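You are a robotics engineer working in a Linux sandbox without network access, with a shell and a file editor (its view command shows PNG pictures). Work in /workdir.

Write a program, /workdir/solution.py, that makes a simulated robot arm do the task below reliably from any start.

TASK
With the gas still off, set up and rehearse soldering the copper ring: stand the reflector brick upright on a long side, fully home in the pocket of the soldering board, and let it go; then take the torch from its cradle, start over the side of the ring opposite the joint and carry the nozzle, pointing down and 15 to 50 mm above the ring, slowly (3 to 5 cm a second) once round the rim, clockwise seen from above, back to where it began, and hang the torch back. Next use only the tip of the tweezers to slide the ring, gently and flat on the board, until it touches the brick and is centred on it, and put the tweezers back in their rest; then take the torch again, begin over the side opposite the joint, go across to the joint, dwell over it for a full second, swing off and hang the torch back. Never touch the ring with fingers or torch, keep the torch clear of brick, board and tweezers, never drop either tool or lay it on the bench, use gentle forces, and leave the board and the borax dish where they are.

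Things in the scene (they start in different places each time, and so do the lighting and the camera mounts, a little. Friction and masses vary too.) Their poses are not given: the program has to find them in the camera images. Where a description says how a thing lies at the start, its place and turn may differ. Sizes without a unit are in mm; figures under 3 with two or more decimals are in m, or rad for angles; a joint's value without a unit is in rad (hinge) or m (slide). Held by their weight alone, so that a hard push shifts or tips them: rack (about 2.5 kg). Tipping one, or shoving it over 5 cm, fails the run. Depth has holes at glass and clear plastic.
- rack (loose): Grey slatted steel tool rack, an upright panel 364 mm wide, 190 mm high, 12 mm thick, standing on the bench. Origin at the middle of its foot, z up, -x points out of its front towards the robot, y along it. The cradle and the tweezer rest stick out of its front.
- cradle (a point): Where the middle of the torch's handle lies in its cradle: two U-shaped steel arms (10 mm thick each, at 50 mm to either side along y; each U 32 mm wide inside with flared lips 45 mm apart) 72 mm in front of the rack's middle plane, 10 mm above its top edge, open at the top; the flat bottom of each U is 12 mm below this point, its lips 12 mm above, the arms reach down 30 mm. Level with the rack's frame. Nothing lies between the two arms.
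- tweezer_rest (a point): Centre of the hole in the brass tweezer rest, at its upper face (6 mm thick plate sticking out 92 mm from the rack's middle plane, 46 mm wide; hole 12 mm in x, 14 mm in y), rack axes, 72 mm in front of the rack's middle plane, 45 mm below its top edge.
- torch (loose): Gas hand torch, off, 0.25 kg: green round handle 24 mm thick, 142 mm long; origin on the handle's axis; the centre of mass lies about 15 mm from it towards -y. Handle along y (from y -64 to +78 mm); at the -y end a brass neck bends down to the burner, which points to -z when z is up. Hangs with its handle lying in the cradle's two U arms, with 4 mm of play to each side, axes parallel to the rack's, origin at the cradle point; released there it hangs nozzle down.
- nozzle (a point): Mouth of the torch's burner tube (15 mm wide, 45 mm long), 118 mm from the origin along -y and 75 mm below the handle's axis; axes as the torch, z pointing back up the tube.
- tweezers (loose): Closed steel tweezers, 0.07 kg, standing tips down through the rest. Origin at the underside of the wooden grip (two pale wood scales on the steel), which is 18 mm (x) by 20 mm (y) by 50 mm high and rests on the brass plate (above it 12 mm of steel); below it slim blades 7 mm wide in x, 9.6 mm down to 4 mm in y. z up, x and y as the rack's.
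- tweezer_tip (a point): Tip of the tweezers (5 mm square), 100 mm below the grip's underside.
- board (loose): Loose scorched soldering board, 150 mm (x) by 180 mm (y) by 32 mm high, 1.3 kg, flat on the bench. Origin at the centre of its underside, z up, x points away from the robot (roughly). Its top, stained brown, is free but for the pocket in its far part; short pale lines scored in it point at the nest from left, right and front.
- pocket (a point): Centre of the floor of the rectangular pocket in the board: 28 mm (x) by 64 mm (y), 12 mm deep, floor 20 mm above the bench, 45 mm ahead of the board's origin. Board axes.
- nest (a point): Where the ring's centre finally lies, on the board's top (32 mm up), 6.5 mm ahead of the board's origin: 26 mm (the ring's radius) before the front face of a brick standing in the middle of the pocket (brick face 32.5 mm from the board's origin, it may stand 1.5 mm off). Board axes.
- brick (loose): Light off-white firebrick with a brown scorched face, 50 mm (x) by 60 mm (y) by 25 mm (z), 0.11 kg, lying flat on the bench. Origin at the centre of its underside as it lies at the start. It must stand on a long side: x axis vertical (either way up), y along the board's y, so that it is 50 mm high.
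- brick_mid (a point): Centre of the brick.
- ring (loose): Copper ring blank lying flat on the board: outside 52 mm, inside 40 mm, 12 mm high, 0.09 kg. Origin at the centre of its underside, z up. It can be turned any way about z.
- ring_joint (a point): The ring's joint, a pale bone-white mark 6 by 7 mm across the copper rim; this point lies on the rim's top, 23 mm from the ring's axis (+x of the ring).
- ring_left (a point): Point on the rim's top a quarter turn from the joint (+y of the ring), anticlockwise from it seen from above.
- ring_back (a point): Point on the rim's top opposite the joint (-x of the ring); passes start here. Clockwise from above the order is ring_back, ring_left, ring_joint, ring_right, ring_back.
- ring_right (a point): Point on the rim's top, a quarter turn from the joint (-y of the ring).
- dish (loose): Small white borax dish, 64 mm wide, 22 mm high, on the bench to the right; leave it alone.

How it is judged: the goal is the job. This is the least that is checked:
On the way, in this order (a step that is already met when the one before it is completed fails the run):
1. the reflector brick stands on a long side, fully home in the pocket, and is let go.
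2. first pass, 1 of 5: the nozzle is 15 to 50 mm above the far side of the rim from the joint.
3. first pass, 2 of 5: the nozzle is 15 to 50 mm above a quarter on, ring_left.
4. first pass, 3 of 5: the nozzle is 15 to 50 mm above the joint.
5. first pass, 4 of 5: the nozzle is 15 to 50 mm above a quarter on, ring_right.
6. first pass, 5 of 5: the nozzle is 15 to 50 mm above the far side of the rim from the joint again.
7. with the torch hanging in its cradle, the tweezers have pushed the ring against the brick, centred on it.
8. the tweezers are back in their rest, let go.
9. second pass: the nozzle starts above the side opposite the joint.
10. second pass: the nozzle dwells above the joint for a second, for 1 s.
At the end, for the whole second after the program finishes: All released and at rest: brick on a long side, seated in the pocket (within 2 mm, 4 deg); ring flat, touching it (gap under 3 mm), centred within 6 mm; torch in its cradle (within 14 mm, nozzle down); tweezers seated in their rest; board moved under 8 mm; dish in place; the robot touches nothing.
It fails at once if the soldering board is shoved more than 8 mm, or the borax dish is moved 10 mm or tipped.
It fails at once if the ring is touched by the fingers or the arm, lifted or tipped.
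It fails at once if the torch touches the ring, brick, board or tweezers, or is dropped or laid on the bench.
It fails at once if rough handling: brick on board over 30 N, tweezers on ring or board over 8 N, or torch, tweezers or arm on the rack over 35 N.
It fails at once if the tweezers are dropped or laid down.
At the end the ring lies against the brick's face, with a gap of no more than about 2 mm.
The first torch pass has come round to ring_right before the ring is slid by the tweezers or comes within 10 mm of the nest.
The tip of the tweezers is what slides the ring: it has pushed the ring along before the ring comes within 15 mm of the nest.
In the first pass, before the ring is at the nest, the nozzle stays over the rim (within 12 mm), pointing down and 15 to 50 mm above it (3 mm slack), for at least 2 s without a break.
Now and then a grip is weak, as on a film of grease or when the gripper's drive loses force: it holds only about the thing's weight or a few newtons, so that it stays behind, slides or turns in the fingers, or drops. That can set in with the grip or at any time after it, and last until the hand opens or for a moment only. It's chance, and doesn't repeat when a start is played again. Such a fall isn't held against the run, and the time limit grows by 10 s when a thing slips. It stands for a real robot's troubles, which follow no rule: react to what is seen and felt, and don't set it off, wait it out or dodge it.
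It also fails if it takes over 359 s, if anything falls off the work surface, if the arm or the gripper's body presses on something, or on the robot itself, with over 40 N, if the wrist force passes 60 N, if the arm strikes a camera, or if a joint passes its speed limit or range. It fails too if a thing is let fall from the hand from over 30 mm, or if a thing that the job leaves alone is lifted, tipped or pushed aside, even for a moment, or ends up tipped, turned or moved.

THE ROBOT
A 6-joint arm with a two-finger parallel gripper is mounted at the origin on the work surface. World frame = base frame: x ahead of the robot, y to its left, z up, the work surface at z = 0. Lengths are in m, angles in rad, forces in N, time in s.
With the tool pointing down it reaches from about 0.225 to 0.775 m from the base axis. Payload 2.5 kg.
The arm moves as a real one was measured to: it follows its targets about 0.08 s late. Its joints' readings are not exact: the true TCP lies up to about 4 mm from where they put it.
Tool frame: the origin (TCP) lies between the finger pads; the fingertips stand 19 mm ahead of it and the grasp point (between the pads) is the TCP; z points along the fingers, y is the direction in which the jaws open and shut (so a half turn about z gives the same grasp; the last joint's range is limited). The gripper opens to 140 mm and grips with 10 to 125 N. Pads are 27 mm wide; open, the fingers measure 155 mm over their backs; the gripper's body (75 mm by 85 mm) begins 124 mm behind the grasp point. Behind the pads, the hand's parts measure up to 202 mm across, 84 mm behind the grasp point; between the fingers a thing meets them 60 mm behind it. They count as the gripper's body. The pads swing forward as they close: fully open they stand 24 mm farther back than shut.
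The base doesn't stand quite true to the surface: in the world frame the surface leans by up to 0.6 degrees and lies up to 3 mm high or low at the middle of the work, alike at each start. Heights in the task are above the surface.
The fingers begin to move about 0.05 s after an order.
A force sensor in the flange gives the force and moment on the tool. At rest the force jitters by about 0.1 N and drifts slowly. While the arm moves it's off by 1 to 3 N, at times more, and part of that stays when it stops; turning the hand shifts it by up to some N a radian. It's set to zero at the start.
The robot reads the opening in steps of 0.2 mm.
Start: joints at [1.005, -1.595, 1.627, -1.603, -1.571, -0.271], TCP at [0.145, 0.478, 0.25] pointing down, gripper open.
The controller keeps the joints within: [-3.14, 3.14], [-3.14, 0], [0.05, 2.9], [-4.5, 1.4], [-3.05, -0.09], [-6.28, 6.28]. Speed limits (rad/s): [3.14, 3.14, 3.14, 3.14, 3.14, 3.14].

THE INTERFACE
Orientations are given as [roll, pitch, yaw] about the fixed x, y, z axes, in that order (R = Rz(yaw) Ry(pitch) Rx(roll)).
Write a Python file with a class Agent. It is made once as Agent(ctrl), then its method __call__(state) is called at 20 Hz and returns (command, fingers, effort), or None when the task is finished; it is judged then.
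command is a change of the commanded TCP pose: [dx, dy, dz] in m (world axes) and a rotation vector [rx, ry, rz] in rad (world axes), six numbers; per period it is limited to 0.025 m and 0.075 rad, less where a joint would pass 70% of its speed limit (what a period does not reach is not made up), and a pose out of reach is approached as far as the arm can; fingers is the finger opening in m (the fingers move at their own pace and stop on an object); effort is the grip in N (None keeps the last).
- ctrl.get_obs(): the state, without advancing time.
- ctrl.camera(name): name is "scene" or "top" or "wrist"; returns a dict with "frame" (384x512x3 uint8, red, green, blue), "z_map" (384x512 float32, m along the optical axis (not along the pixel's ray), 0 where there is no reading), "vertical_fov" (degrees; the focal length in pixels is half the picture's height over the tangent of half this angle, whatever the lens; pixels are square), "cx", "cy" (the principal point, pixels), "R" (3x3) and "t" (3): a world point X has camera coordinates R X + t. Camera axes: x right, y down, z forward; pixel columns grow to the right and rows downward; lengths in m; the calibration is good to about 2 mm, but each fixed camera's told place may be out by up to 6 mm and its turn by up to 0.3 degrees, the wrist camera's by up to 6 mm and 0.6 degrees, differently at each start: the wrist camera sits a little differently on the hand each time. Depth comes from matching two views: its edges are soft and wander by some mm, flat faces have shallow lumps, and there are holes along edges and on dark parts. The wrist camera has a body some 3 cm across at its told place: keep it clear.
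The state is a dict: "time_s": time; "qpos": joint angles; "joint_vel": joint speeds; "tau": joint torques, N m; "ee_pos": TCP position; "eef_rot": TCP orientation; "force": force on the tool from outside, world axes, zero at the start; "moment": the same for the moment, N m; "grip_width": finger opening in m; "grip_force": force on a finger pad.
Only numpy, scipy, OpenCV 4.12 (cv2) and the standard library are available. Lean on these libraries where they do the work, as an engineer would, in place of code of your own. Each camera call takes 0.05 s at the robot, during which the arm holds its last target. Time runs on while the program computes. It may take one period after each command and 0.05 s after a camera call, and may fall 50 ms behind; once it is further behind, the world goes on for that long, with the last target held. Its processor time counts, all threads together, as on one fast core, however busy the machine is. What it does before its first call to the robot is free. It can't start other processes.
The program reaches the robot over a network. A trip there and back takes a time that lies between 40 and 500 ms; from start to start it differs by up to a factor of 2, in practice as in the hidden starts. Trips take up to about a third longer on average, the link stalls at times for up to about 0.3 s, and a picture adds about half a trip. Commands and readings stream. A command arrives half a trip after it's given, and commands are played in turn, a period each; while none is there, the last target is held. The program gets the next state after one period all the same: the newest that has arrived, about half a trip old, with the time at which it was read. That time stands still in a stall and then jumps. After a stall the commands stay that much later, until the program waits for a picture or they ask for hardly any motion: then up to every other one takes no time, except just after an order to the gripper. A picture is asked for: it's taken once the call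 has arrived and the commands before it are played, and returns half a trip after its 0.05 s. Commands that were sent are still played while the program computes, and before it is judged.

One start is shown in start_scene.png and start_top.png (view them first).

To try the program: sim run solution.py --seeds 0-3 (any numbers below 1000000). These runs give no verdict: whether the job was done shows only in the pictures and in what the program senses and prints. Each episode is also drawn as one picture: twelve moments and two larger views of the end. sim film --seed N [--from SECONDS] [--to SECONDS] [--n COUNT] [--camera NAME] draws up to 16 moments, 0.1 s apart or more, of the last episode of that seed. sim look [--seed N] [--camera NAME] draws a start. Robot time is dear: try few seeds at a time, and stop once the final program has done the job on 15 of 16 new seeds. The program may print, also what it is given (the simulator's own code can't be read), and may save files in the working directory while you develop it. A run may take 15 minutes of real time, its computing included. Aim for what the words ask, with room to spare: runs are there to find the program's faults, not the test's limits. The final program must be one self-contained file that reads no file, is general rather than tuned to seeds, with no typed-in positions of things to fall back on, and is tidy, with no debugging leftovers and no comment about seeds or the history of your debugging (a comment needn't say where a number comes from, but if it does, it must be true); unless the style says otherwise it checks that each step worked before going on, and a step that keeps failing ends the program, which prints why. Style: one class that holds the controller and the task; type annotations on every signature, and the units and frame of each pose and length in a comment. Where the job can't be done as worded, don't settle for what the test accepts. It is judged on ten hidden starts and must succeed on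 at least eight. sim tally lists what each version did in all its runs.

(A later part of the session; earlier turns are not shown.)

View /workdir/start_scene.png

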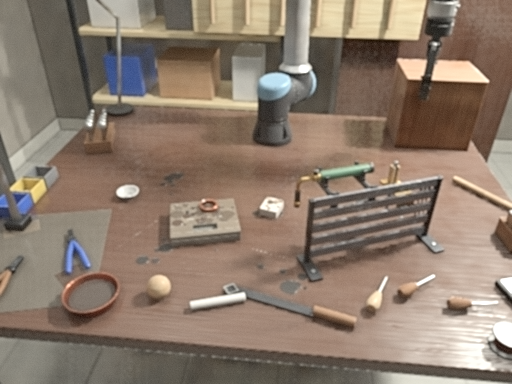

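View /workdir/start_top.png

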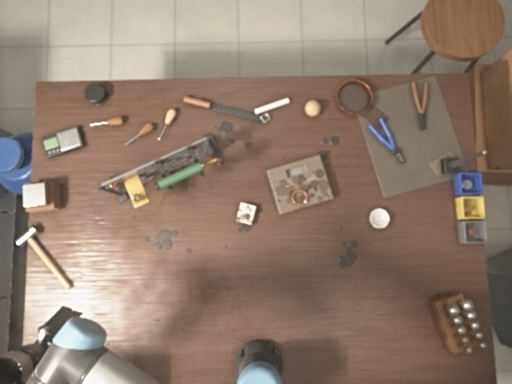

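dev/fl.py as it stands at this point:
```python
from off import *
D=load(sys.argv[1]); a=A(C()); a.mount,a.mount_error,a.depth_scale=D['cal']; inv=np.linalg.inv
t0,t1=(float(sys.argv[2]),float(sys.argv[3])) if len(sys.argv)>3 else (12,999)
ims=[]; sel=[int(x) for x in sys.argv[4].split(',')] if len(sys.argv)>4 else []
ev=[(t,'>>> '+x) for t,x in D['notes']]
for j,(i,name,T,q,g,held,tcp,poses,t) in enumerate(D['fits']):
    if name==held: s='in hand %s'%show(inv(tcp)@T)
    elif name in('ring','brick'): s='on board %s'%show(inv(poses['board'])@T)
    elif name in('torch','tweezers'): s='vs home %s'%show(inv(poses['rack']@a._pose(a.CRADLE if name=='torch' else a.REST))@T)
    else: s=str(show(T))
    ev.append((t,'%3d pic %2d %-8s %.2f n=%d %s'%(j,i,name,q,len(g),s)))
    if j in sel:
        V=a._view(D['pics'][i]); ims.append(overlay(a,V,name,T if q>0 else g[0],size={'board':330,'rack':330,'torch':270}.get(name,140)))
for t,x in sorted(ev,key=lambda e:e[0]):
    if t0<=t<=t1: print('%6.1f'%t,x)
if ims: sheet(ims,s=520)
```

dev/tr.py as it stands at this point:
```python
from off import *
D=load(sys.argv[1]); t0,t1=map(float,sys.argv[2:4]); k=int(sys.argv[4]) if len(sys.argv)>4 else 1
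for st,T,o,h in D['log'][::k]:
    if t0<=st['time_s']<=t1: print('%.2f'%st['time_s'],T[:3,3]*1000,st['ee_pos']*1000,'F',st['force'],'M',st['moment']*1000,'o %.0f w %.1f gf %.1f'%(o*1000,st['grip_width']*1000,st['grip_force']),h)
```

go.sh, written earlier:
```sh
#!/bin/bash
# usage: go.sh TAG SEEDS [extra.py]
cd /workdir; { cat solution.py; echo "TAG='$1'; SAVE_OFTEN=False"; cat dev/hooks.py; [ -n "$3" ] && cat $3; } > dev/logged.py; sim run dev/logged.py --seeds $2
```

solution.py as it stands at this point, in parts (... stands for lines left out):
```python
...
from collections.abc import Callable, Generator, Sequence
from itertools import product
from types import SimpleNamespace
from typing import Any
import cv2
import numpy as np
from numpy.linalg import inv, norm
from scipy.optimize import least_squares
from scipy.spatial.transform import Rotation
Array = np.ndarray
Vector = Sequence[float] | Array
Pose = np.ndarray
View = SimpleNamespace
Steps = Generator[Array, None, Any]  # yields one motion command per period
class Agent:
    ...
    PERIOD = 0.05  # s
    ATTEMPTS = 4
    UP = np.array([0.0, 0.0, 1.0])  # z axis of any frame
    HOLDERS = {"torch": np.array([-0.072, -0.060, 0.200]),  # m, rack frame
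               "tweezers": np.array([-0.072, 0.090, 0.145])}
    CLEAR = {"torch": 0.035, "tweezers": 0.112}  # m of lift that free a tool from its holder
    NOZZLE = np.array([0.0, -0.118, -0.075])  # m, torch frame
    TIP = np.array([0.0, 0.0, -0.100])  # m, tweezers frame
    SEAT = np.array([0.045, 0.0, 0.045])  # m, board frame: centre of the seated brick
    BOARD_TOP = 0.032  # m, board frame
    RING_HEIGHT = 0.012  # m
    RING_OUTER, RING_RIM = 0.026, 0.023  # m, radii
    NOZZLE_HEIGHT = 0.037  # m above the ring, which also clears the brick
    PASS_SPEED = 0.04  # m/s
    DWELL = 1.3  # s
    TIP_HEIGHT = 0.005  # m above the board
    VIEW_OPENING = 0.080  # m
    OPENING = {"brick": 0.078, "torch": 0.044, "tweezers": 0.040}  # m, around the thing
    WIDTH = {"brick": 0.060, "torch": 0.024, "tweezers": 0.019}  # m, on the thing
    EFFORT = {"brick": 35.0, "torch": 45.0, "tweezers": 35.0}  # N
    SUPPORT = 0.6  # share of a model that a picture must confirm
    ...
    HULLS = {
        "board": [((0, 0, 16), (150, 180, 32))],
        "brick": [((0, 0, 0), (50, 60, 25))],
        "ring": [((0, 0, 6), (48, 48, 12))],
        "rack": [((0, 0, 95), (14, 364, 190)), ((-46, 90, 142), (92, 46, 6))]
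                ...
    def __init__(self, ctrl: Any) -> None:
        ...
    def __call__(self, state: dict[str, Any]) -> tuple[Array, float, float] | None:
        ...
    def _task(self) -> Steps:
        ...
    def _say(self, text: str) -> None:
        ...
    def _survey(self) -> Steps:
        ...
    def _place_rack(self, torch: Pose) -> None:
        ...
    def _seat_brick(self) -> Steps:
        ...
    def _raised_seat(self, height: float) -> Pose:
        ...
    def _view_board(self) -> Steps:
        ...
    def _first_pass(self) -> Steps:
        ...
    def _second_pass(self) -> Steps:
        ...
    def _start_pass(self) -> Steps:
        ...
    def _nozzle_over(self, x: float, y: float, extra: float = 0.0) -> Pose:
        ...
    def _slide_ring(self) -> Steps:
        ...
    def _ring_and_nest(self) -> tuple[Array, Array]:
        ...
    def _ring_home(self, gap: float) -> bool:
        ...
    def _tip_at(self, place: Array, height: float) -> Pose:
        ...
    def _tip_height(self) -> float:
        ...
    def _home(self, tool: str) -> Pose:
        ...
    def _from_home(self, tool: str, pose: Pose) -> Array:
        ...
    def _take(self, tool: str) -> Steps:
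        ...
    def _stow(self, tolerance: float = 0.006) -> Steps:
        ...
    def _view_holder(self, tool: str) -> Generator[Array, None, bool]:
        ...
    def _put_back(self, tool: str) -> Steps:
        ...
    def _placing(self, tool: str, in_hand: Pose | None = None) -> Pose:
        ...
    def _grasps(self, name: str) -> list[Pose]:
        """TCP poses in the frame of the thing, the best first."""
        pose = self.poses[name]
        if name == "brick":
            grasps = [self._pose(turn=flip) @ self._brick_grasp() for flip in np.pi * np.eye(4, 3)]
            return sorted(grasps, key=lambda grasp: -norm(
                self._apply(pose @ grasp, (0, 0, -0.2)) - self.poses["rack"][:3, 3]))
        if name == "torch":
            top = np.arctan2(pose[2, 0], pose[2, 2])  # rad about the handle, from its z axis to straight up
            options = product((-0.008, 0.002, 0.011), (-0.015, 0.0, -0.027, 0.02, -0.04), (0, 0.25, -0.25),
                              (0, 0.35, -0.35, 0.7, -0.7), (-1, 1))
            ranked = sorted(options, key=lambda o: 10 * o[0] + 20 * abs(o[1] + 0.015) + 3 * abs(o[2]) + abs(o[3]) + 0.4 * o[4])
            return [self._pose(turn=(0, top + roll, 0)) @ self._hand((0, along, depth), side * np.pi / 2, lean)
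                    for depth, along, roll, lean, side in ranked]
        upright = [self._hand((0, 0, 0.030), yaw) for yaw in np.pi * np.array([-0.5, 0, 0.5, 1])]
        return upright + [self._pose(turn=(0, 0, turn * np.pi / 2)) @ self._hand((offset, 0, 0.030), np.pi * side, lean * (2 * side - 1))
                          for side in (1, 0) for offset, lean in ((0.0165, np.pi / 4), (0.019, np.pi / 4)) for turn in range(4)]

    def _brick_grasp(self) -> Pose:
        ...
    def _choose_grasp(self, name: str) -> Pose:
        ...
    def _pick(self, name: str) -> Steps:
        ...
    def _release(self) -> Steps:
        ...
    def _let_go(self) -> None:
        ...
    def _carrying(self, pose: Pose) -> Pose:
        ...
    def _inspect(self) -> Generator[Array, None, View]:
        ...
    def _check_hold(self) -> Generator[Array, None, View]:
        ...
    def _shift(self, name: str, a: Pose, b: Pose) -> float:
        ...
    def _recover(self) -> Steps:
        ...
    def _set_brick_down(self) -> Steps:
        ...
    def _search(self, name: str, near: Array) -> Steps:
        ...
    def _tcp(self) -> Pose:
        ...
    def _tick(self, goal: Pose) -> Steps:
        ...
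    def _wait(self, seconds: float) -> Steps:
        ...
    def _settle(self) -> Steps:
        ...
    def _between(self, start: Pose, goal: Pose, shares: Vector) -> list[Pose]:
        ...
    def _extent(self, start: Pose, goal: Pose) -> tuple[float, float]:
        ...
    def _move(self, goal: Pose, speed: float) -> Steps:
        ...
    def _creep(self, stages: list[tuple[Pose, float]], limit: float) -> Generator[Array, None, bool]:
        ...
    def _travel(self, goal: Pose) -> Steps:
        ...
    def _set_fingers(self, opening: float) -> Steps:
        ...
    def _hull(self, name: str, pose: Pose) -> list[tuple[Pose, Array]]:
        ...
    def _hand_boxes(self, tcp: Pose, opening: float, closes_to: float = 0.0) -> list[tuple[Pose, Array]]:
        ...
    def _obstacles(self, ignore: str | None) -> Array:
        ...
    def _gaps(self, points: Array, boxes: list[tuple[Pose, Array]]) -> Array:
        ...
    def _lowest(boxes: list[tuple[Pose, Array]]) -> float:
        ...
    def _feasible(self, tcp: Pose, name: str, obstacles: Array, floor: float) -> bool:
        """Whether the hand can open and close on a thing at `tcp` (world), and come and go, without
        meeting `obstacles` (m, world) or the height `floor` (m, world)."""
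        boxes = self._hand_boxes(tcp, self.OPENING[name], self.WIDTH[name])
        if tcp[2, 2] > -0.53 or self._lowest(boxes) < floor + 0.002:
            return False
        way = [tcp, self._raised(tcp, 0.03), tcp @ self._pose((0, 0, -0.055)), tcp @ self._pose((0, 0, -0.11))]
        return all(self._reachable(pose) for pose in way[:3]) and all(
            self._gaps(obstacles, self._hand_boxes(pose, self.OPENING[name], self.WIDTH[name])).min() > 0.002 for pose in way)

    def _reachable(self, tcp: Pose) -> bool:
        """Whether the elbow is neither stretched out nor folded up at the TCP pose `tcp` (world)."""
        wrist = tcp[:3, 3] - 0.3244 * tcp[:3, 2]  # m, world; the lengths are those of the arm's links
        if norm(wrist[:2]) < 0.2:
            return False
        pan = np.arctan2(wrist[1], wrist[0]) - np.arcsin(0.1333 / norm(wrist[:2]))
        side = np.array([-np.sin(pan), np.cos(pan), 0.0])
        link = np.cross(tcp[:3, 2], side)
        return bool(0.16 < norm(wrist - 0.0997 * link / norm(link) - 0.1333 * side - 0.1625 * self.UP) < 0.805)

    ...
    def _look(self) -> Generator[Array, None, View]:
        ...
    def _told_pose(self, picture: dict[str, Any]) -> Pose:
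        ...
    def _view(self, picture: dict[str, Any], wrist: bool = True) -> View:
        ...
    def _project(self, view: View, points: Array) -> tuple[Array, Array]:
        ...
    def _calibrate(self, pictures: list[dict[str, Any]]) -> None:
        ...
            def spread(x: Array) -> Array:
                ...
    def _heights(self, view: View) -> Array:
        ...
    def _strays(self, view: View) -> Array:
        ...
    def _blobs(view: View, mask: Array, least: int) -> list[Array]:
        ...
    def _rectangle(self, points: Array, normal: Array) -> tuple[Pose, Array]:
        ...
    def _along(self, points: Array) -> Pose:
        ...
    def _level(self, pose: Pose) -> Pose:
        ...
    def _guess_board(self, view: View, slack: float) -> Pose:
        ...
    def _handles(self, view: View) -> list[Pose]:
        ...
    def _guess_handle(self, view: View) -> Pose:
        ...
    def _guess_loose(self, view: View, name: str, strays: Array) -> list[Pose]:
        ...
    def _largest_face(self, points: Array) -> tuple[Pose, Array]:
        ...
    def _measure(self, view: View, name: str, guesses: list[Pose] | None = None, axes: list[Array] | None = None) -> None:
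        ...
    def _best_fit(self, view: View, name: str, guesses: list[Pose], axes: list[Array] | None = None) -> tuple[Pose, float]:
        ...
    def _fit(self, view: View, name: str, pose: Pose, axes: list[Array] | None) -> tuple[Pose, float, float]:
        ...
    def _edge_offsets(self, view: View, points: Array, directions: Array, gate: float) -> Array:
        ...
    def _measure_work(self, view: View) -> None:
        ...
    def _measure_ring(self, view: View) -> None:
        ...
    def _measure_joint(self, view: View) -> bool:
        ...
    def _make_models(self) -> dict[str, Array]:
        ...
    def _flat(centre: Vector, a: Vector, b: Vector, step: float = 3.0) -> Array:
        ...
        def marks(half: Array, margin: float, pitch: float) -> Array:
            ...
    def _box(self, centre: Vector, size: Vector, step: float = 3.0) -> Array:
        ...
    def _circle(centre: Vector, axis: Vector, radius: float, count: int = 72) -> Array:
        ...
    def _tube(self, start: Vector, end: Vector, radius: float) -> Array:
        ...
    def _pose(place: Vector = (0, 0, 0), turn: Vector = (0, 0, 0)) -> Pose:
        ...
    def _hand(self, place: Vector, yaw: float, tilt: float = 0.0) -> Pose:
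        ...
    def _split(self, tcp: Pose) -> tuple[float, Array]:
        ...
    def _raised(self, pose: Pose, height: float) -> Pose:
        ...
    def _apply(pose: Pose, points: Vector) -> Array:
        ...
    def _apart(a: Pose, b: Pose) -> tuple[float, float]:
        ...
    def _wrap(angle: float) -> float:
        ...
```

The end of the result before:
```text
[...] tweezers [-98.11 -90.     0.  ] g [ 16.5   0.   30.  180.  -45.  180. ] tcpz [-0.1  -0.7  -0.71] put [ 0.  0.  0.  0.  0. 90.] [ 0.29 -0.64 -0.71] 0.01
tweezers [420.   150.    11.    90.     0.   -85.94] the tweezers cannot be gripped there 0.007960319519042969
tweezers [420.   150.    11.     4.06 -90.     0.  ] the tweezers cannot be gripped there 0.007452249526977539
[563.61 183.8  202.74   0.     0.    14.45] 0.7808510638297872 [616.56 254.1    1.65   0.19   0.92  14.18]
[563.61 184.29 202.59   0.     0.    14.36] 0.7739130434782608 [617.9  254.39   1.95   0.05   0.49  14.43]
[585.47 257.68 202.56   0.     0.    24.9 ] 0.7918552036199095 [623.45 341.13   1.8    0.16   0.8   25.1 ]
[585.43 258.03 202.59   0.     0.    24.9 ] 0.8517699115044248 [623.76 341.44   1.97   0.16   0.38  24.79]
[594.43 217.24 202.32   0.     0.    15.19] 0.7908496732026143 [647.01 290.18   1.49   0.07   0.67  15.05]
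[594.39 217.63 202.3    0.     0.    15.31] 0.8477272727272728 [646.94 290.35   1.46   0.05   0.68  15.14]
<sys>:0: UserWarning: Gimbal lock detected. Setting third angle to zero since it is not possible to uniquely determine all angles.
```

```bash
cd /workdir; cat > dev/ed.py <<'EOF'
class Ed:
    def __enter__(s): s.s=open('/workdir/solution.py').read(); return s.rep
    def rep(s,a,b):
        assert s.s.count(a)==1,(a,s.s.count(a)); s.s=s.s.replace(a,b)
    def __exit__(s,t,*a):
        if t is None: open('/workdir/solution.py','w').write(s.s)
EOF
cd dev; python3 - <<'EOF'
from ed import Ed
with Ed() as rep:
    rep('''        upright = [self._hand((0, 0, 0.030), yaw) for yaw in np.pi * np.array([-0.5, 0, 0.5, 1])]
        return upright + [self._pose(turn=(0, 0, turn * np.pi / 2)) @ self._hand((offset, 0, 0.030), np.pi * side, lean * (2 * side - 1))
                          for side in (1, 0) for offset, lean in ((0.0165, np.pi / 4), (0.019, np.pi / 4)) for turn in range(4)]
''','''        grasps = [self._hand((0, 0, 0.030), yaw) for yaw in np.pi * np.array([-0.5, 0, 0.5, 1])]
        # Lying tweezers are gripped at a slant, with the pads' lowest corner `bite` m past their axis.
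        for side, bite, lean, turn in product((1, -1), (0.0065, 0.004), np.radians([45, 60, 72]), range(4)):
            offset = 0.019 * np.sin(lean) + 0.0135 * np.cos(lean) - bite  # m
            grasps.append(self._pose(turn=(0, 0, turn * np.pi / 2))
                          @ self._hand((offset, 0, 0.030), np.pi * (side > 0), side * lean))
        return grasps
''')
    rep("tcp[2, 2] > -0.53 or","tcp[2, 2] > -0.25 or")
    rep('''        return bool(0.16 < norm(wrist - 0.0997 * link / norm(link) - 0.1333 * side - 0.1625 * self.UP) < 0.805)''',
'''        span = norm(wrist - 0.0997 * link / norm(link) - 0.1333 * side - 0.1625 * self.UP)  # m, shoulder to wrist
        return bool(0.16 < span < 0.805 and norm(link) > 0.48)''')
    rep('Whether the elbow is neither stretched out nor folded up at the TCP pose `tcp` (world).','Whether elbow and wrist are neither stretched out nor folded up at the TCP pose `tcp` (world).')
EOF
python3 t2.py 2>&1 | grep -E "^tweezers|^torch" | cut -c1-190; cd ..; time dev/go.sh b 2-5
```

```text
torch [   0.06  -15.     -8.   -179.58    0.    -90.  ] [567.7  163.83 194.99 180.     0.13 -76.06] 0.09796810150146484
tweezers [  0.   0.  30. 180.   0. -90.] [527.77 323.97 178.37 179.58   0.13 -76.06] 0.013764381408691406
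torch [ 0.   85.94  0.  ] g [-10.97 -15.     0.78 -94.06   0.   -90.  ] tcpz [-0.  0. -1.] put [ 0. -0. -0.  0. 20.  0.] [ 0.88  0.22 -0.41] 0.13
torch [  0.   -85.94   0.  ] g [ 10.97   0.     0.78  94.06   0.   -90.  ] tcpz [ 0.  0. -1.] put [  0. -16.  -0.  -0. -60.   0.] [-0.43 -0.1  -0.9 ] 0.15
torch [-0.   85.94 85.94] g [-10.97 -15.     0.78 -94.06   0.   -90.  ] tcpz [ 0.  0. -1.] put [ 0. -0. -0.  0. 20.  0.] [ 0.88  0.22 -0.41] 0.10
torch [  0.   -85.94  85.94] g [ 10.97   0.     0.78  94.06   0.   -90.  ] tcpz [-0. -0. -1.] put [  0. -16.  -0.  -0. -60.   0.] [-0.43 -0.1  -0.9 ] 0.14
torch [ -0.    85.94 171.89] g [-10.97 -15.     0.78 -94.06   0.   -90.  ] tcpz [-0. -0. -1.] put [ 0. -0. -0.  0. 20.  0.] [ 0.88  0.22 -0.41] 0.10
torch [  0.   -85.94 171.89] g [ 10.97   0.     0.78  94.06   0.   -90.  ] tcpz [ 0.  0. -1.] put [  0. -16.  -0.  -0. -60.   0.] [-0.43 -0.1  -0.9 ] 0.14
tweezers [90.  0.  0.] g [   0.     16.48   30.   -180.    -45.    -90.  ] tcpz [-0.    0.71 -0.71] put [ 0. -0.  0. -0.  0.  0.] [ 0.16 -0.69 -0.71] 0.02
tweezers [ 90. -90.   0.] g [ 16.48   0.    30.   180.   -45.   180.  ] tcpz [-0.    0.71 -0.71] put [ 0. -0.  0.  0.  0. 90.] [ 0.16 -0.69 -0.71] 0.02
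tweezers [420.   150.    11.    90.     0.    85.94] the tweezers cannot be gripped there 0.03194475173950195
tweezers [420.   150.    11.   175.94 -90.     0.  ] the tweezers cannot be gripped there 0.037133216857910156
tweezers [ 90.     0.   171.89] g [   0.    16.7   30.  -180.   -60.   -90. ] tcpz [-0.07 -0.49 -0.87] put [ 0. -0.  0. -0.  0.  0.] [ 0.2  -0.84 -0.5 ] 0.03
tweezers [-98.11 -90.     0.  ] g [ 16.7   0.   30.  180.  -60.  180. ] tcpz [-0.07 -0.49 -0.87] put [ 0. -0.  0.  0.  0. 90.] [ 0.2  -0.84 -0.5 ] 0.03
tweezers [ 90.     0.   -85.94] g [   0.    16.7   30.  -180.   -60.   -90. ] tcpz [ 0.5   0.04 -0.87] put [ 0. -0.  0. -0.  0.  0.] [ 0.2  -0.84 -0.5 ] 0.02
tweezers [  4.06 -90.     0.  ] g [ 16.7   0.   30.  180.  -60.  180. ] tcpz [ 0.5   0.04 -0.87] put [ 0. -0.  0.  0.  0. 90.] [ 0.2  -0.84 -0.5 ] 0.02
torch [   0.11  -15.     -8.   -179.24    0.    -90.  ] [592.   242.86 195.52 180.     0.15 -65.24] 0.1020820140838623
tweezers [  0.   0.  30. 180.   0. -90.] [522.57 392.59 178.95 179.24   0.15 -65.24] 0.019360065460205078
torch [ 0.   85.94  0.  ] g [-10.97 -15.     0.78 -94.06   0.   -90.  ] tcpz [-0.  0. -1.] put [ 0.  0.  0. -0. 10. -0.] [ 0.88  0.41 -0.26] 0.11
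torch [  0.   -85.94   0.  ] g [ 10.97   0.     0.78  94.06   0.   -90.  ] tcpz [ 0.  0. -1.] put [  0. -16.   0.  -0. -70.   0.] [-0.26 -0.12 -0.96] 0.15
torch [-0.   85.94 85.94] g [-10.97 -15.     0.78 -94.06   0.   -90.  ] tcpz [ 0.  0. -1.] put [ 0.  0.  0. -0. 10. -0.] [ 0.88  0.41 -0.26] 0.10
torch [  0.   -85.94  85.94] g [ 10.97   0.     0.78  94.06   0.   -90.  ] tcpz [-0. -0. -1.] put [  0. -16.   0.  -0. -70.   0.] [-0.26 -0.12 -0.96] 0.14
torch [ -0.    85.94 171.89] g [-10.97 -15.     0.78 -94.06   0.   -90.  ] tcpz [-0. -0. -1.] put [ 0.  0.  0. -0. 10. -0.] [ 0.88  0.41 -0.26] 0.11
torch [  0.   -85.94 171.89] g [ 10.97   0.     0.78  94.06   0.   -90.  ] tcpz [ 0.  0. -1.] put [  0. -16.   0.  -0. -70.   0.] [-0.26 -0.12 -0.96] 0.16
tweezers [90.  0.  0.] g [   0.     16.48   30.   -180.    -45.    -90.  ] tcpz [-0.    0.71 -0.71] put [ 0.  0.  0. -0.  0.  0.] [ 0.29 -0.64 -0.71] 0.02
tweezers [ 90. -90.   0.] g [ 16.48   0.    30.   180.   -45.   180.  ] tcpz [-0.    0.71 -0.71] put [ 0.  0.  0.  0.  0. 90.] [ 0.29 -0.64 -0.71] 0.02
tweezers [90.    0.   85.94] g [   0.     15.74   30.   -180.    -72.    -90.  ] tcpz [-0.31  0.02 -0.95] put [ 0.  0.  0.  0.  0. 90.] [ 0.86  0.4  -0.32] 0.03
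tweezers [175.94 -90.     0.  ] g [ 15.74   0.    30.   180.   -72.   180.  ] tcpz [-0.31  0.02 -0.95] put [  0.   0.   0.   0.   0. 180.] [ 0.86  0.4  -0.32] 0.04
tweezers [ 90.     0.   171.89] g [   0.     16.48   30.   -180.    -45.    -90.  ] tcpz [-0.1  -0.7  -0.71] put [ 0.  0.  0. -0.  0.  0.] [ 0.29 -0.64 -0.71] 0.02
tweezers [-98.11 -90.     0.  ] g [ 16.48   0.    30.   180.   -45.   180.  ] tcpz [-0.1  -0.7  -0.71] put [ 0.  0.  0.  0.  0. 90.] [ 0.29 -0.64 -0.71] 0.03
tweezers [ 90.     0.   -85.94] g [   0.    16.7   30.  -180.   -60.   -90. ] tcpz [ 0.5   0.04 -0.87] put [ 0.  0.  0. -0.  0.  0.] [ 0.36 -0.79 -0.5 ] 0.02
tweezers [  4.06 -90.     0.  ] g [ 16.7   0.   30.  180.  -60.  180. ] tcpz [ 0.5   0.04 -0.87] put [ 0.  0.  0.  0.  0. 90.] [ 0.36 -0.79 -0.5 ] 0.03
seed 2: ran (194.8 s, 2.14 s of it while the program computed)
  peaks (forces smoothed over 0.04 s; joint_speed as a share of its limit): {'wrist_N': 13.15, 'joint_speed': 0.55}
  printed:
    key 19534
    [ 16.4 s] survey the bench: done
    [ 26.8 s] seat the brick: the grip on the brick went weak
    [ 28.8 s] seat the brick: the brick slipped
    [ 29.3 s] the brick left the hand
    [ 43.4 s] seat the brick: the grip on the brick went weak
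    [ 79.8 s] seat the brick: done
    [100.6 s] first pass: done
    [111.3 s] hang the torch: done
    [140.5 s] slide the ring: done
    [156.3 s] put the tweezers back: done
    [181.3 s] second pass: done
    [193.2 s] hang the torch again: done
    [193.2 s] finished
seed 3: ran (161.37 s, 1.83 s of it while the program computed)
  peaks (forces smoothed over 0.04 s; joint_speed as a share of its limit): {'wrist_N': 8.86, 'joint_speed': 0.54}
  printed:
    key 4872
    [ 16.4 s] survey the bench: done
    [ 44.6 s] seat the brick: done
    [ 65.7 s] first pass: done
    [ 76.9 s] hang the torch: done
    [107.0 s] slide the ring: done
    [122.5 s] put the tweezers back: done
    [148.0 s] second pass: done
    [159.7 s] hang the torch again: done
    [159.7 s] finished
seed 4: ran (147.8 s, 1.61 s of it while the program computed)
  peaks (forces smoothed over 0.04 s; joint_speed as a share of its limit): {'wrist_N': 10.05, 'joint_speed': 0.52}
  printed:
    key 4732
    [ 14.5 s] survey the bench: done
    [ 18.0 s] seat the brick: the brick cannot be gripped there
    [ 42.8 s] seat the brick: done
    [ 61.8 s] first pass: done
    [ 71.7 s] hang the torch: done
    [ 98.8 s] slide the ring: done
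    [113.3 s] put the tweezers back: done
    [136.1 s] second pass: done
    [146.0 s] hang the torch again: done
    [146.0 s] finished
seed 5: ran (164.06 s, 1.86 s of it while the program computed)
  peaks (forces smoothed over 0.04 s; joint_speed as a share of its limit): {'wrist_N': 7.35, 'joint_speed': 0.48}
  printed:
    key 150
    [ 14.9 s] survey the bench: done
    [ 41.6 s] seat the brick: done
    [ 61.6 s] first pass: done
    [ 72.1 s] hang the torch: done
    [100.8 s] slide the ring: done
    [120.4 s] picking up the tweezers: not properly in the holder
    [120.4 s] put the tweezers back: the tweezers cannot be gripped there
    [124.7 s] picking up the tweezers: not properly in the holder
    [129.7 s] put the tweezers back: the tweezers is not seen where expected
    [141.0 s] picking up the tweezers: not properly in the holder
    [146.3 s] put the tweezers back: the tweezers is not seen where expected
    [157.4 s] picking up the tweezers: not properly in the holder
    [162.5 s] put the tweezers back: the tweezers is not seen where expected
    [162.5 s] giving up: 'put the tweezers back' failed 4 times
seed 2 drawn, picture: /workdir/pics/film_18_2.png
seed 3 drawn, picture: /workdir/pics/film_18_3.png
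seed 4 drawn, picture: /workdir/pics/film_18_4.png
seed 5 drawn, picture: /workdir/pics/film_18_5.png
4 run

real	4m42.578s
user	0m0.061s
sys	0m0.000s
```

```bash
cd /workdir/dev; python3 fl.py run_b_150 25 165 2>/dev/null; python3 fl.py run_b_4732 14 45 2>/dev/null; python3 fl.py run_b_19534 16 82 2>/dev/null; python3 tr.py run_b_19534 26.3 29.2 2 | cut -c1-200;  python3 tr.py run_b_19534 43 58 4 | sed 's/M \[.*\]//'
```

```text
26.33 [450.35  55.59  27.77] [450.35  55.59  27.76] F [-3.34 -0.25  0.55] M [-1342.44  -290.9    -13.14] o 0 w 78.0 gf 0.0 None
26.43 [450.35  55.59  27.77] [450.35  55.59  27.76] F [-3.17 -0.48  0.4 ] M [-1340.22  -295.08   -14.48] o 0 w 61.9 gf 0.0 None
26.54 [450.35  55.59  27.77] [450.47  55.69  28.01] F [-4.07 -0.46  5.32] M [-61.7   -3.73 181.58] o 0 w 58.4 gf 35.3 None
26.63 [450.35  55.59  27.77] [450.47  55.69  28.01] F [-2.05 -0.27  3.21] M [-562.19 -450.45 -203.23] o 0 w 58.4 gf 35.3 None
26.72 [450.35  55.59  29.99] [450.48  55.64  27.92] F [-2.77 -0.2   1.03] M [-1003.03  -415.33  -132.09] o 0 w 59.3 gf 15.6 brick
26.83 [450.35  55.59  29.99] [450.42  55.6   27.8 ] F [-2.7  -0.5   0.45] M [-1244.05  -415.11  -107.52] o 0 w 59.8 gf 3.2 brick
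26.92 [450.35  55.59  29.99] [450.41  55.6   27.8 ] F [-3.07 -0.53  0.51] M [-1246.88  -423.36   -92.24] o 0 w 59.8 gf 3.1 brick
27.02 [450.35  55.59  29.99] [450.42  55.6   27.79] F [-3.12 -0.72  0.3 ] M [-1250.26  -406.58  -109.17] o 0 w 59.8 gf 3.1 brick
27.12 [450.35  55.59  29.99] [450.31  55.63  28.61] F [-3.41 -0.11 -1.04] M [-1406.5   -410.77   -55.89] o 0 w 59.8 gf 2.8 brick
27.23 [450.35  55.59  29.99] [450.37  55.57  29.88] F [-3.07 -0.44 -0.41] M [-1371.24  -294.58    25.28] o 0 w 59.8 gf 2.7 brick
27.87 [450.35  55.59  30.24] [450.38  55.58  29.99] F [-3.31 -0.35 -0.06] M [-1390.05  -360.12   -29.69] o 0 w 59.8 gf 3.1 brick
27.94 [450.35  55.59  32.17] [450.38  55.57  29.99] F [-3.51 -0.48 -0.21] M [-1384.58  -358.46   -19.22] o 0 w 59.8 gf 3.1 brick
28.03 [450.35  55.59  35.75] [450.37  55.57  29.99] F [-3.43 -0.54 -0.3 ] M [-1384.09  -363.46   -34.82] o 0 w 59.8 gf 3.1 brick
28.15 [450.35  55.59  40.72] [450.37  55.57  29.99] F [-3.46 -0.43 -0.27] M [-1382.31  -360.66   -38.51] o 0 w 59.8 gf 3.1 brick
28.25 [450.35  55.59  46.8 ] [450.34  55.6   30.16] F [-3.17 -0.72 -0.77] M [-1403.11  -394.62   -61.34] o 0 w 59.8 gf 3.1 brick
28.35 [450.35  55.59  53.7 ] [450.34  55.61  31.53] F [-3.29 -0.37 -0.08] M [-1383.85  -390.08   -73.63] o 0 w 59.8 gf 3.1 brick
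28.45 [450.35  55.59  61.16] [450.33  55.61  34.16] F [-3.05  0.13 -0.93] M [-1406.08  -392.7    -61.66] o 0 w 59.8 gf 3.1 brick
28.56 [450.35  55.59  68.9 ] [450.29  55.62  38.84] F [-3.14 -0.35 -0.33] M [-1401.06  -305.28    23.84] o 0 w 59.8 gf 3.1 brick
28.65 [450.35  55.59  76.64] [450.36  55.59  43.45] F [-2.61 -0.43 -0.49] M [-1410.87  -373.88   -63.55] o 0 w 59.6 gf 3.1 brick
28.77 [450.35  55.59  80.42] [450.38  55.6   50.58] F [-3.7   0.09  0.06] M [-1352.96  -319.23   -14.63] o 0 w 42.6 gf 0.0 brick
28.85 [450.35  55.59  80.42] [450.34  55.6   56.54] F [-3.36  0.33  0.34] M [-1346.03  -301.7    -23.33] o 0 w 8.7 gf 0.0 brick
28.93 [450.35  55.59  80.42] [450.35  55.59  62.84] F [-3.85  0.35 -0.89] M [-1345.83  -315.8    -23.82] o 0 w 0.0 gf 0.0 brick
29.07 [450.35  55.59  80.42] [450.36  55.58  73.16] F [-2.98 -0.92 -0.72] M [-1340.06  -321.36   -10.78] o 0 w 0.0 gf 0.0 brick
29.16 [450.35  55.59  80.42] [450.52  55.51  79.24] F [-3.26 -0.39  1.21] M [-1217.18  -298.71   -22.69] o 0 w 0.0 gf 0.0 brick
43.00 [456.01 -11.26 140.47] [441.79   2.24 140.38] F [-4.18  0.03 -1.35]  o 0 w 58.4 gf 35.1 brick
43.19 [465.7  -20.49 140.47] [446.08  -1.85 140.37] F [-3.73 -0.21 -0.5 ]  o 0 w 58.4 gf 35.1 brick
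43.38 [476.78 -31.04 140.47] [452.41  -7.88 140.37] F [-2.67  0.87 -1.46]  o 0 w 58.4 gf 35.3 brick
43.59 [476.78 -31.04 140.47] [462.15 -17.16 140.36] F [-4.08  0.08 -1.26]  o 0 w 58.0 gf 42.9 brick
43.79 [476.78 -31.04 140.47] [472.79 -27.29 140.35] F [-2.86 -0.16 -1.19]  o 0 w 58.0 gf 42.9 brick
43.99 [476.78 -31.04 140.47] [476.65 -30.97 140.48] F [-3.67 -0.34 -2.48]  o 0 w 58.0 gf 42.9 brick
45.02 [476.38 -29.93 140.3 ] [476.72 -31.03 140.4 ] F [-3.78 -0.31 -2.97]  o 0 w 58.0 gf 42.9 brick
45.23 [473.62 -22.31 139.16] [476.72 -31.03 140.4 ] F [-4.03 -0.58 -2.35]  o 0 w 58.0 gf 42.9 brick
45.43 [469.25 -10.2  137.35] [476.48 -30.44 140.32] F [-4.39 -0.37 -2.22]  o 0 w 58.0 gf 42.9 brick
45.63 [464.43   3.13 135.35] [474.28 -24.39 139.45] F [-4.67 -1.41 -1.59]  o 0 w 58.0 gf 42.9 brick
45.83 [460.35  14.42 133.66] [471.02 -15.27 138.03] F [-5.18 -0.32 -1.34]  o 0 w 58.0 gf 42.9 brick
46.03 [458.19  20.41 132.77] [466.49  -2.63 136.18] F [-3.88 -1.1  -1.26]  o 0 w 58.0 gf 42.9 brick
46.24 [458.09  20.69 132.72] [461.84  10.33 134.18] F [-3.87 -1.04 -2.  ]  o 0 w 58.0 gf 42.9 brick
46.43 [458.09  20.69 132.72] [458.89  18.49 132.91] F [-4.12 -1.06 -1.  ]  o 0 w 58.0 gf 42.9 brick
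46.63 [458.04  20.88 132.37] [458.1   20.67 132.61] F [-3.83 -0.45 -1.75]  o 0 w 58.0 gf 42.9 brick
46.83 [457.15  24.92 124.85] [458.06  20.67 132.67] F [-3.85 -0.18 -1.52]  o 0 w 58.0 gf 42.9 brick
47.02 [455.46  32.54 110.67] [458.07  20.73 132.54] F [-3.6   0.08 -1.45]  o 0 w 58.0 gf 42.9 brick
47.23 [453.47  41.54  93.93] [457.46  23.64 127.04] F [-3.98  0.13 -1.21]  o 0 w 58.0 gf 42.9 brick
47.43 [451.66  49.71  78.72] [455.82  30.96 113.45] F [-3.79 -0.46 -0.52]  o 0 w 58.0 gf 42.9 brick
47.63 [450.52  54.85  69.15] [453.83  39.85  96.95] F [-4.03 -0.42 -1.11]  o 0 w 58.0 gf 42.9 brick
47.83 [450.35  55.59  67.77] [451.99  48.    81.83] F [-3.7  -0.77 -0.33]  o 0 w 58.0 gf 42.9 brick
48.03 [450.35  55.59  67.77] [450.57  54.16  70.43] F [-3.61 -0.34 -1.15]  o 0 w 58.0 gf 42.9 brick
48.23 [450.35  55.59  67.77] [450.29  55.59  67.73] F [-3.57 -0.33 -0.94]  o 0 w 58.0 gf 42.9 brick
48.96 [450.35  55.59  67.77] [450.32  55.57  67.72] F [-3.43 -0.15 -0.85]  o 0 w 58.0 gf 42.9 brick
49.17 [450.35  55.59  63.46] [450.32  55.58  67.72] F [-3.12  0.03 -0.65]  o 0 w 58.0 gf 42.9 brick
49.37 [450.35  55.59  57.72] [450.32  55.57  67.72] F [-3.12 -0.26 -1.11]  o 0 w 58.0 gf 42.9 brick
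49.57 [450.35  55.59  51.98] [450.35  55.56  64.71] F [-2.74 -0.25  0.26]  o 0 w 58.0 gf 42.9 brick
49.77 [450.35  55.59  46.24] [450.32  55.58  58.88] F [-3.58  0.61 -0.96]  o 0 w 58.0 gf 42.9 brick
49.96 [450.35  55.59  40.5 ] [450.32  55.57  53.7 ] F [-3.35 -0.45 -0.52]  o 0 w 58.0 gf 42.9 brick
50.17 [450.35  55.59  35.95] [450.33  55.57  47.49] F [-3.7  -0.04 -1.11]  o 0 w 58.0 gf 42.9 brick
50.37 [450.35  55.59  34.95] [450.32  55.58  41.98] F [-3.83  0.33 -0.3 ]  o 0 w 58.0 gf 42.9 brick
50.58 [450.35  55.59  33.95] [450.27  55.6   36.41] F [-3.71  0.24 -0.92]  o 0 w 58.0 gf 42.9 brick
50.77 [450.35  55.59  32.95] [450.31  55.58  35.12] F [-3.46  0.17 -0.92]  o 0 w 58.0 gf 42.9 brick
50.94 [450.35  55.59  31.95] [450.32  55.57  34.29] F [-3.6   0.36 -0.89]  o 0 w 58.0 gf 42.9 brick
51.14 [450.35  55.59  31.2 ] [450.32  55.57  33.29] F [-3.53  0.36 -0.59]  o 0 w 58.0 gf 42.9 brick
51.38 [450.35  55.59  31.2 ] [450.32  55.58  32.13] F [-3.76  0.36 -0.91]  o 0 w 58.0 gf 42.9 brick
51.57 [450.33  55.58  31.93] [450.42  55.59  31.5 ] F [-4.78 -2.09  7.52]  o 0 w 58.0 gf 43.5 brick
51.77 [450.33  55.58  31.93] [450.43  55.58  31.48] F [-4.91 -2.14  7.73]  o 78 w 58.0 gf 43.5 None
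51.96 [450.33  55.58  31.93] [450.37  55.63  31.73] F [-3.83  0.31  3.46]  o 78 w 58.0 gf 43.1 None
52.17 [450.33  55.58  31.93] [450.33  55.58  31.94] F [-2.9   0.37  0.5 ]  o 78 w 78.0 gf 0.0 None
52.36 [450.45  55.02  32.49] [450.33  55.58  31.93] F [-3.03  0.23  0.52]  o 78 w 78.0 gf 0.0 None
52.58 [452.81  44.39  43.14] [450.33  55.58  31.93] F [-3.22  0.57  0.02]  o 78 w 78.0 gf 0.0 None
52.77 [456.36  28.38  59.18] [450.31  55.41  32.08] F [-3.12  0.63 -0.05]  o 78 w 78.0 gf 0.0 None
52.93 [458.72  17.75  69.83] [451.42  50.15  37.45] F [-3.92 -0.43 -0.47]  o 78 w 78.0 gf 0.0 None
53.17 [457.59  17.99  73.28] [455.45  32.62  54.93] F [-3.7   0.06  0.1 ]  o 80 w 78.0 gf 0.0 None
53.37 [452.48  21.26  85.08] [458.4   19.65  67.84] F [-3.45 -0.45  0.32]  o 80 w 78.0 gf 0.0 None
53.57 [444.28  26.5  104.01] [458.2   17.54  71.73] F [-3.65 -0.02 -1.7 ]  o 80 w 80.0 gf 0.0 None
53.76 [433.91  33.14 127.96] [454.29  20.02  80.64] F [-2.05 -0.02 -0.86]  o 80 w 80.0 gf 0.0 None
53.97 [422.28  40.58 154.81] [446.63  24.94  98.44] F [-3.78 -0.99 -0.51]  o 80 w 80.0 gf 0.0 None
54.17 [410.31  48.24 182.45] [436.79  31.26 121.25] F [-4.04 -0.8  -0.92]  o 80 w 80.0 gf 0.0 None
54.38 [398.91  55.53 208.77] [424.95  38.87 148.64] F [-3.52 -1.28 -0.94]  o 80 w 80.0 gf 0.0 None
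54.57 [388.99  61.87 231.66] [413.5   46.21 175.11] F [-3.93 -1.16 -0.77]  o 80 w 80.0 gf 0.0 None
54.73 [381.48  66.68 249.01] [403.73  52.47 197.62] F [-2.63 -0.18 -0.9 ]  o 80 w 80.0 gf 0.0 None
54.97 [377.29  69.36 258.69] [391.49  60.33 225.95] F [-3.82 -1.35 -0.3 ]  o 80 w 80.0 gf 0.0 None
55.16 [376.72  69.72 260.  ] [383.56  65.43 244.29] F [-4.   -1.79 -0.28]  o 80 w 80.0 gf 0.0 None
55.37 [376.72  69.72 260.  ] [378.14  68.93 256.86] F [-1.79 -2.   -0.54]  o 80 w 80.0 gf 0.0 None
55.56 [376.72  69.72 260.  ] [376.77  69.8  260.03] F [-2.07 -1.62 -0.37]  o 80 w 80.0 gf 0.0 None
56.30 [377.37  69.04 258.88] [376.72  69.73 260.  ] F [-2.11 -1.54 -0.43]  o 78 w 80.0 gf 0.0 None
56.48 [382.18  64.   250.62] [376.72  69.72 260.  ] F [-1.87 -1.71 -0.63]  o 78 w 80.0 gf 0.0 None
56.69 [390.76  55.01 235.88] [377.05  69.44 259.52] F [-2.17 -1.14 -0.53]  o 78 w 78.0 gf 0.0 None
56.89 [402.04  43.19 216.5 ] [380.52  65.8  253.47] F [-1.73  0.17 -1.2 ]  o 78 w 78.0 gf 0.0 None
57.08 [414.93  29.68 194.34] [387.47  58.59 241.58] F [-2.2  -0.81  1.32]  o 78 w 78.0 gf 0.0 None
57.30 [428.36  15.6  171.26] [398.88  46.59 221.96] F [-2.6  -1.35 -0.13]  o 78 w 78.0 gf 0.0 None
57.51 [441.26   2.09 149.11] [411.98  32.84 199.46] F [-3.52  0.22  1.5 ]  o 78 w 78.0 gf 0.0 None
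57.70 [452.54  -9.73 129.73] [424.8   19.37 177.42] F [-3.5  -0.08 -0.29]  o 78 w 78.0 gf 0.0 None
57.88 [461.12 -18.73 114.98] [436.86   6.7  156.69] F [-4.37 -1.6   0.33]  o 78 w 78.0 gf 0.0 None
```

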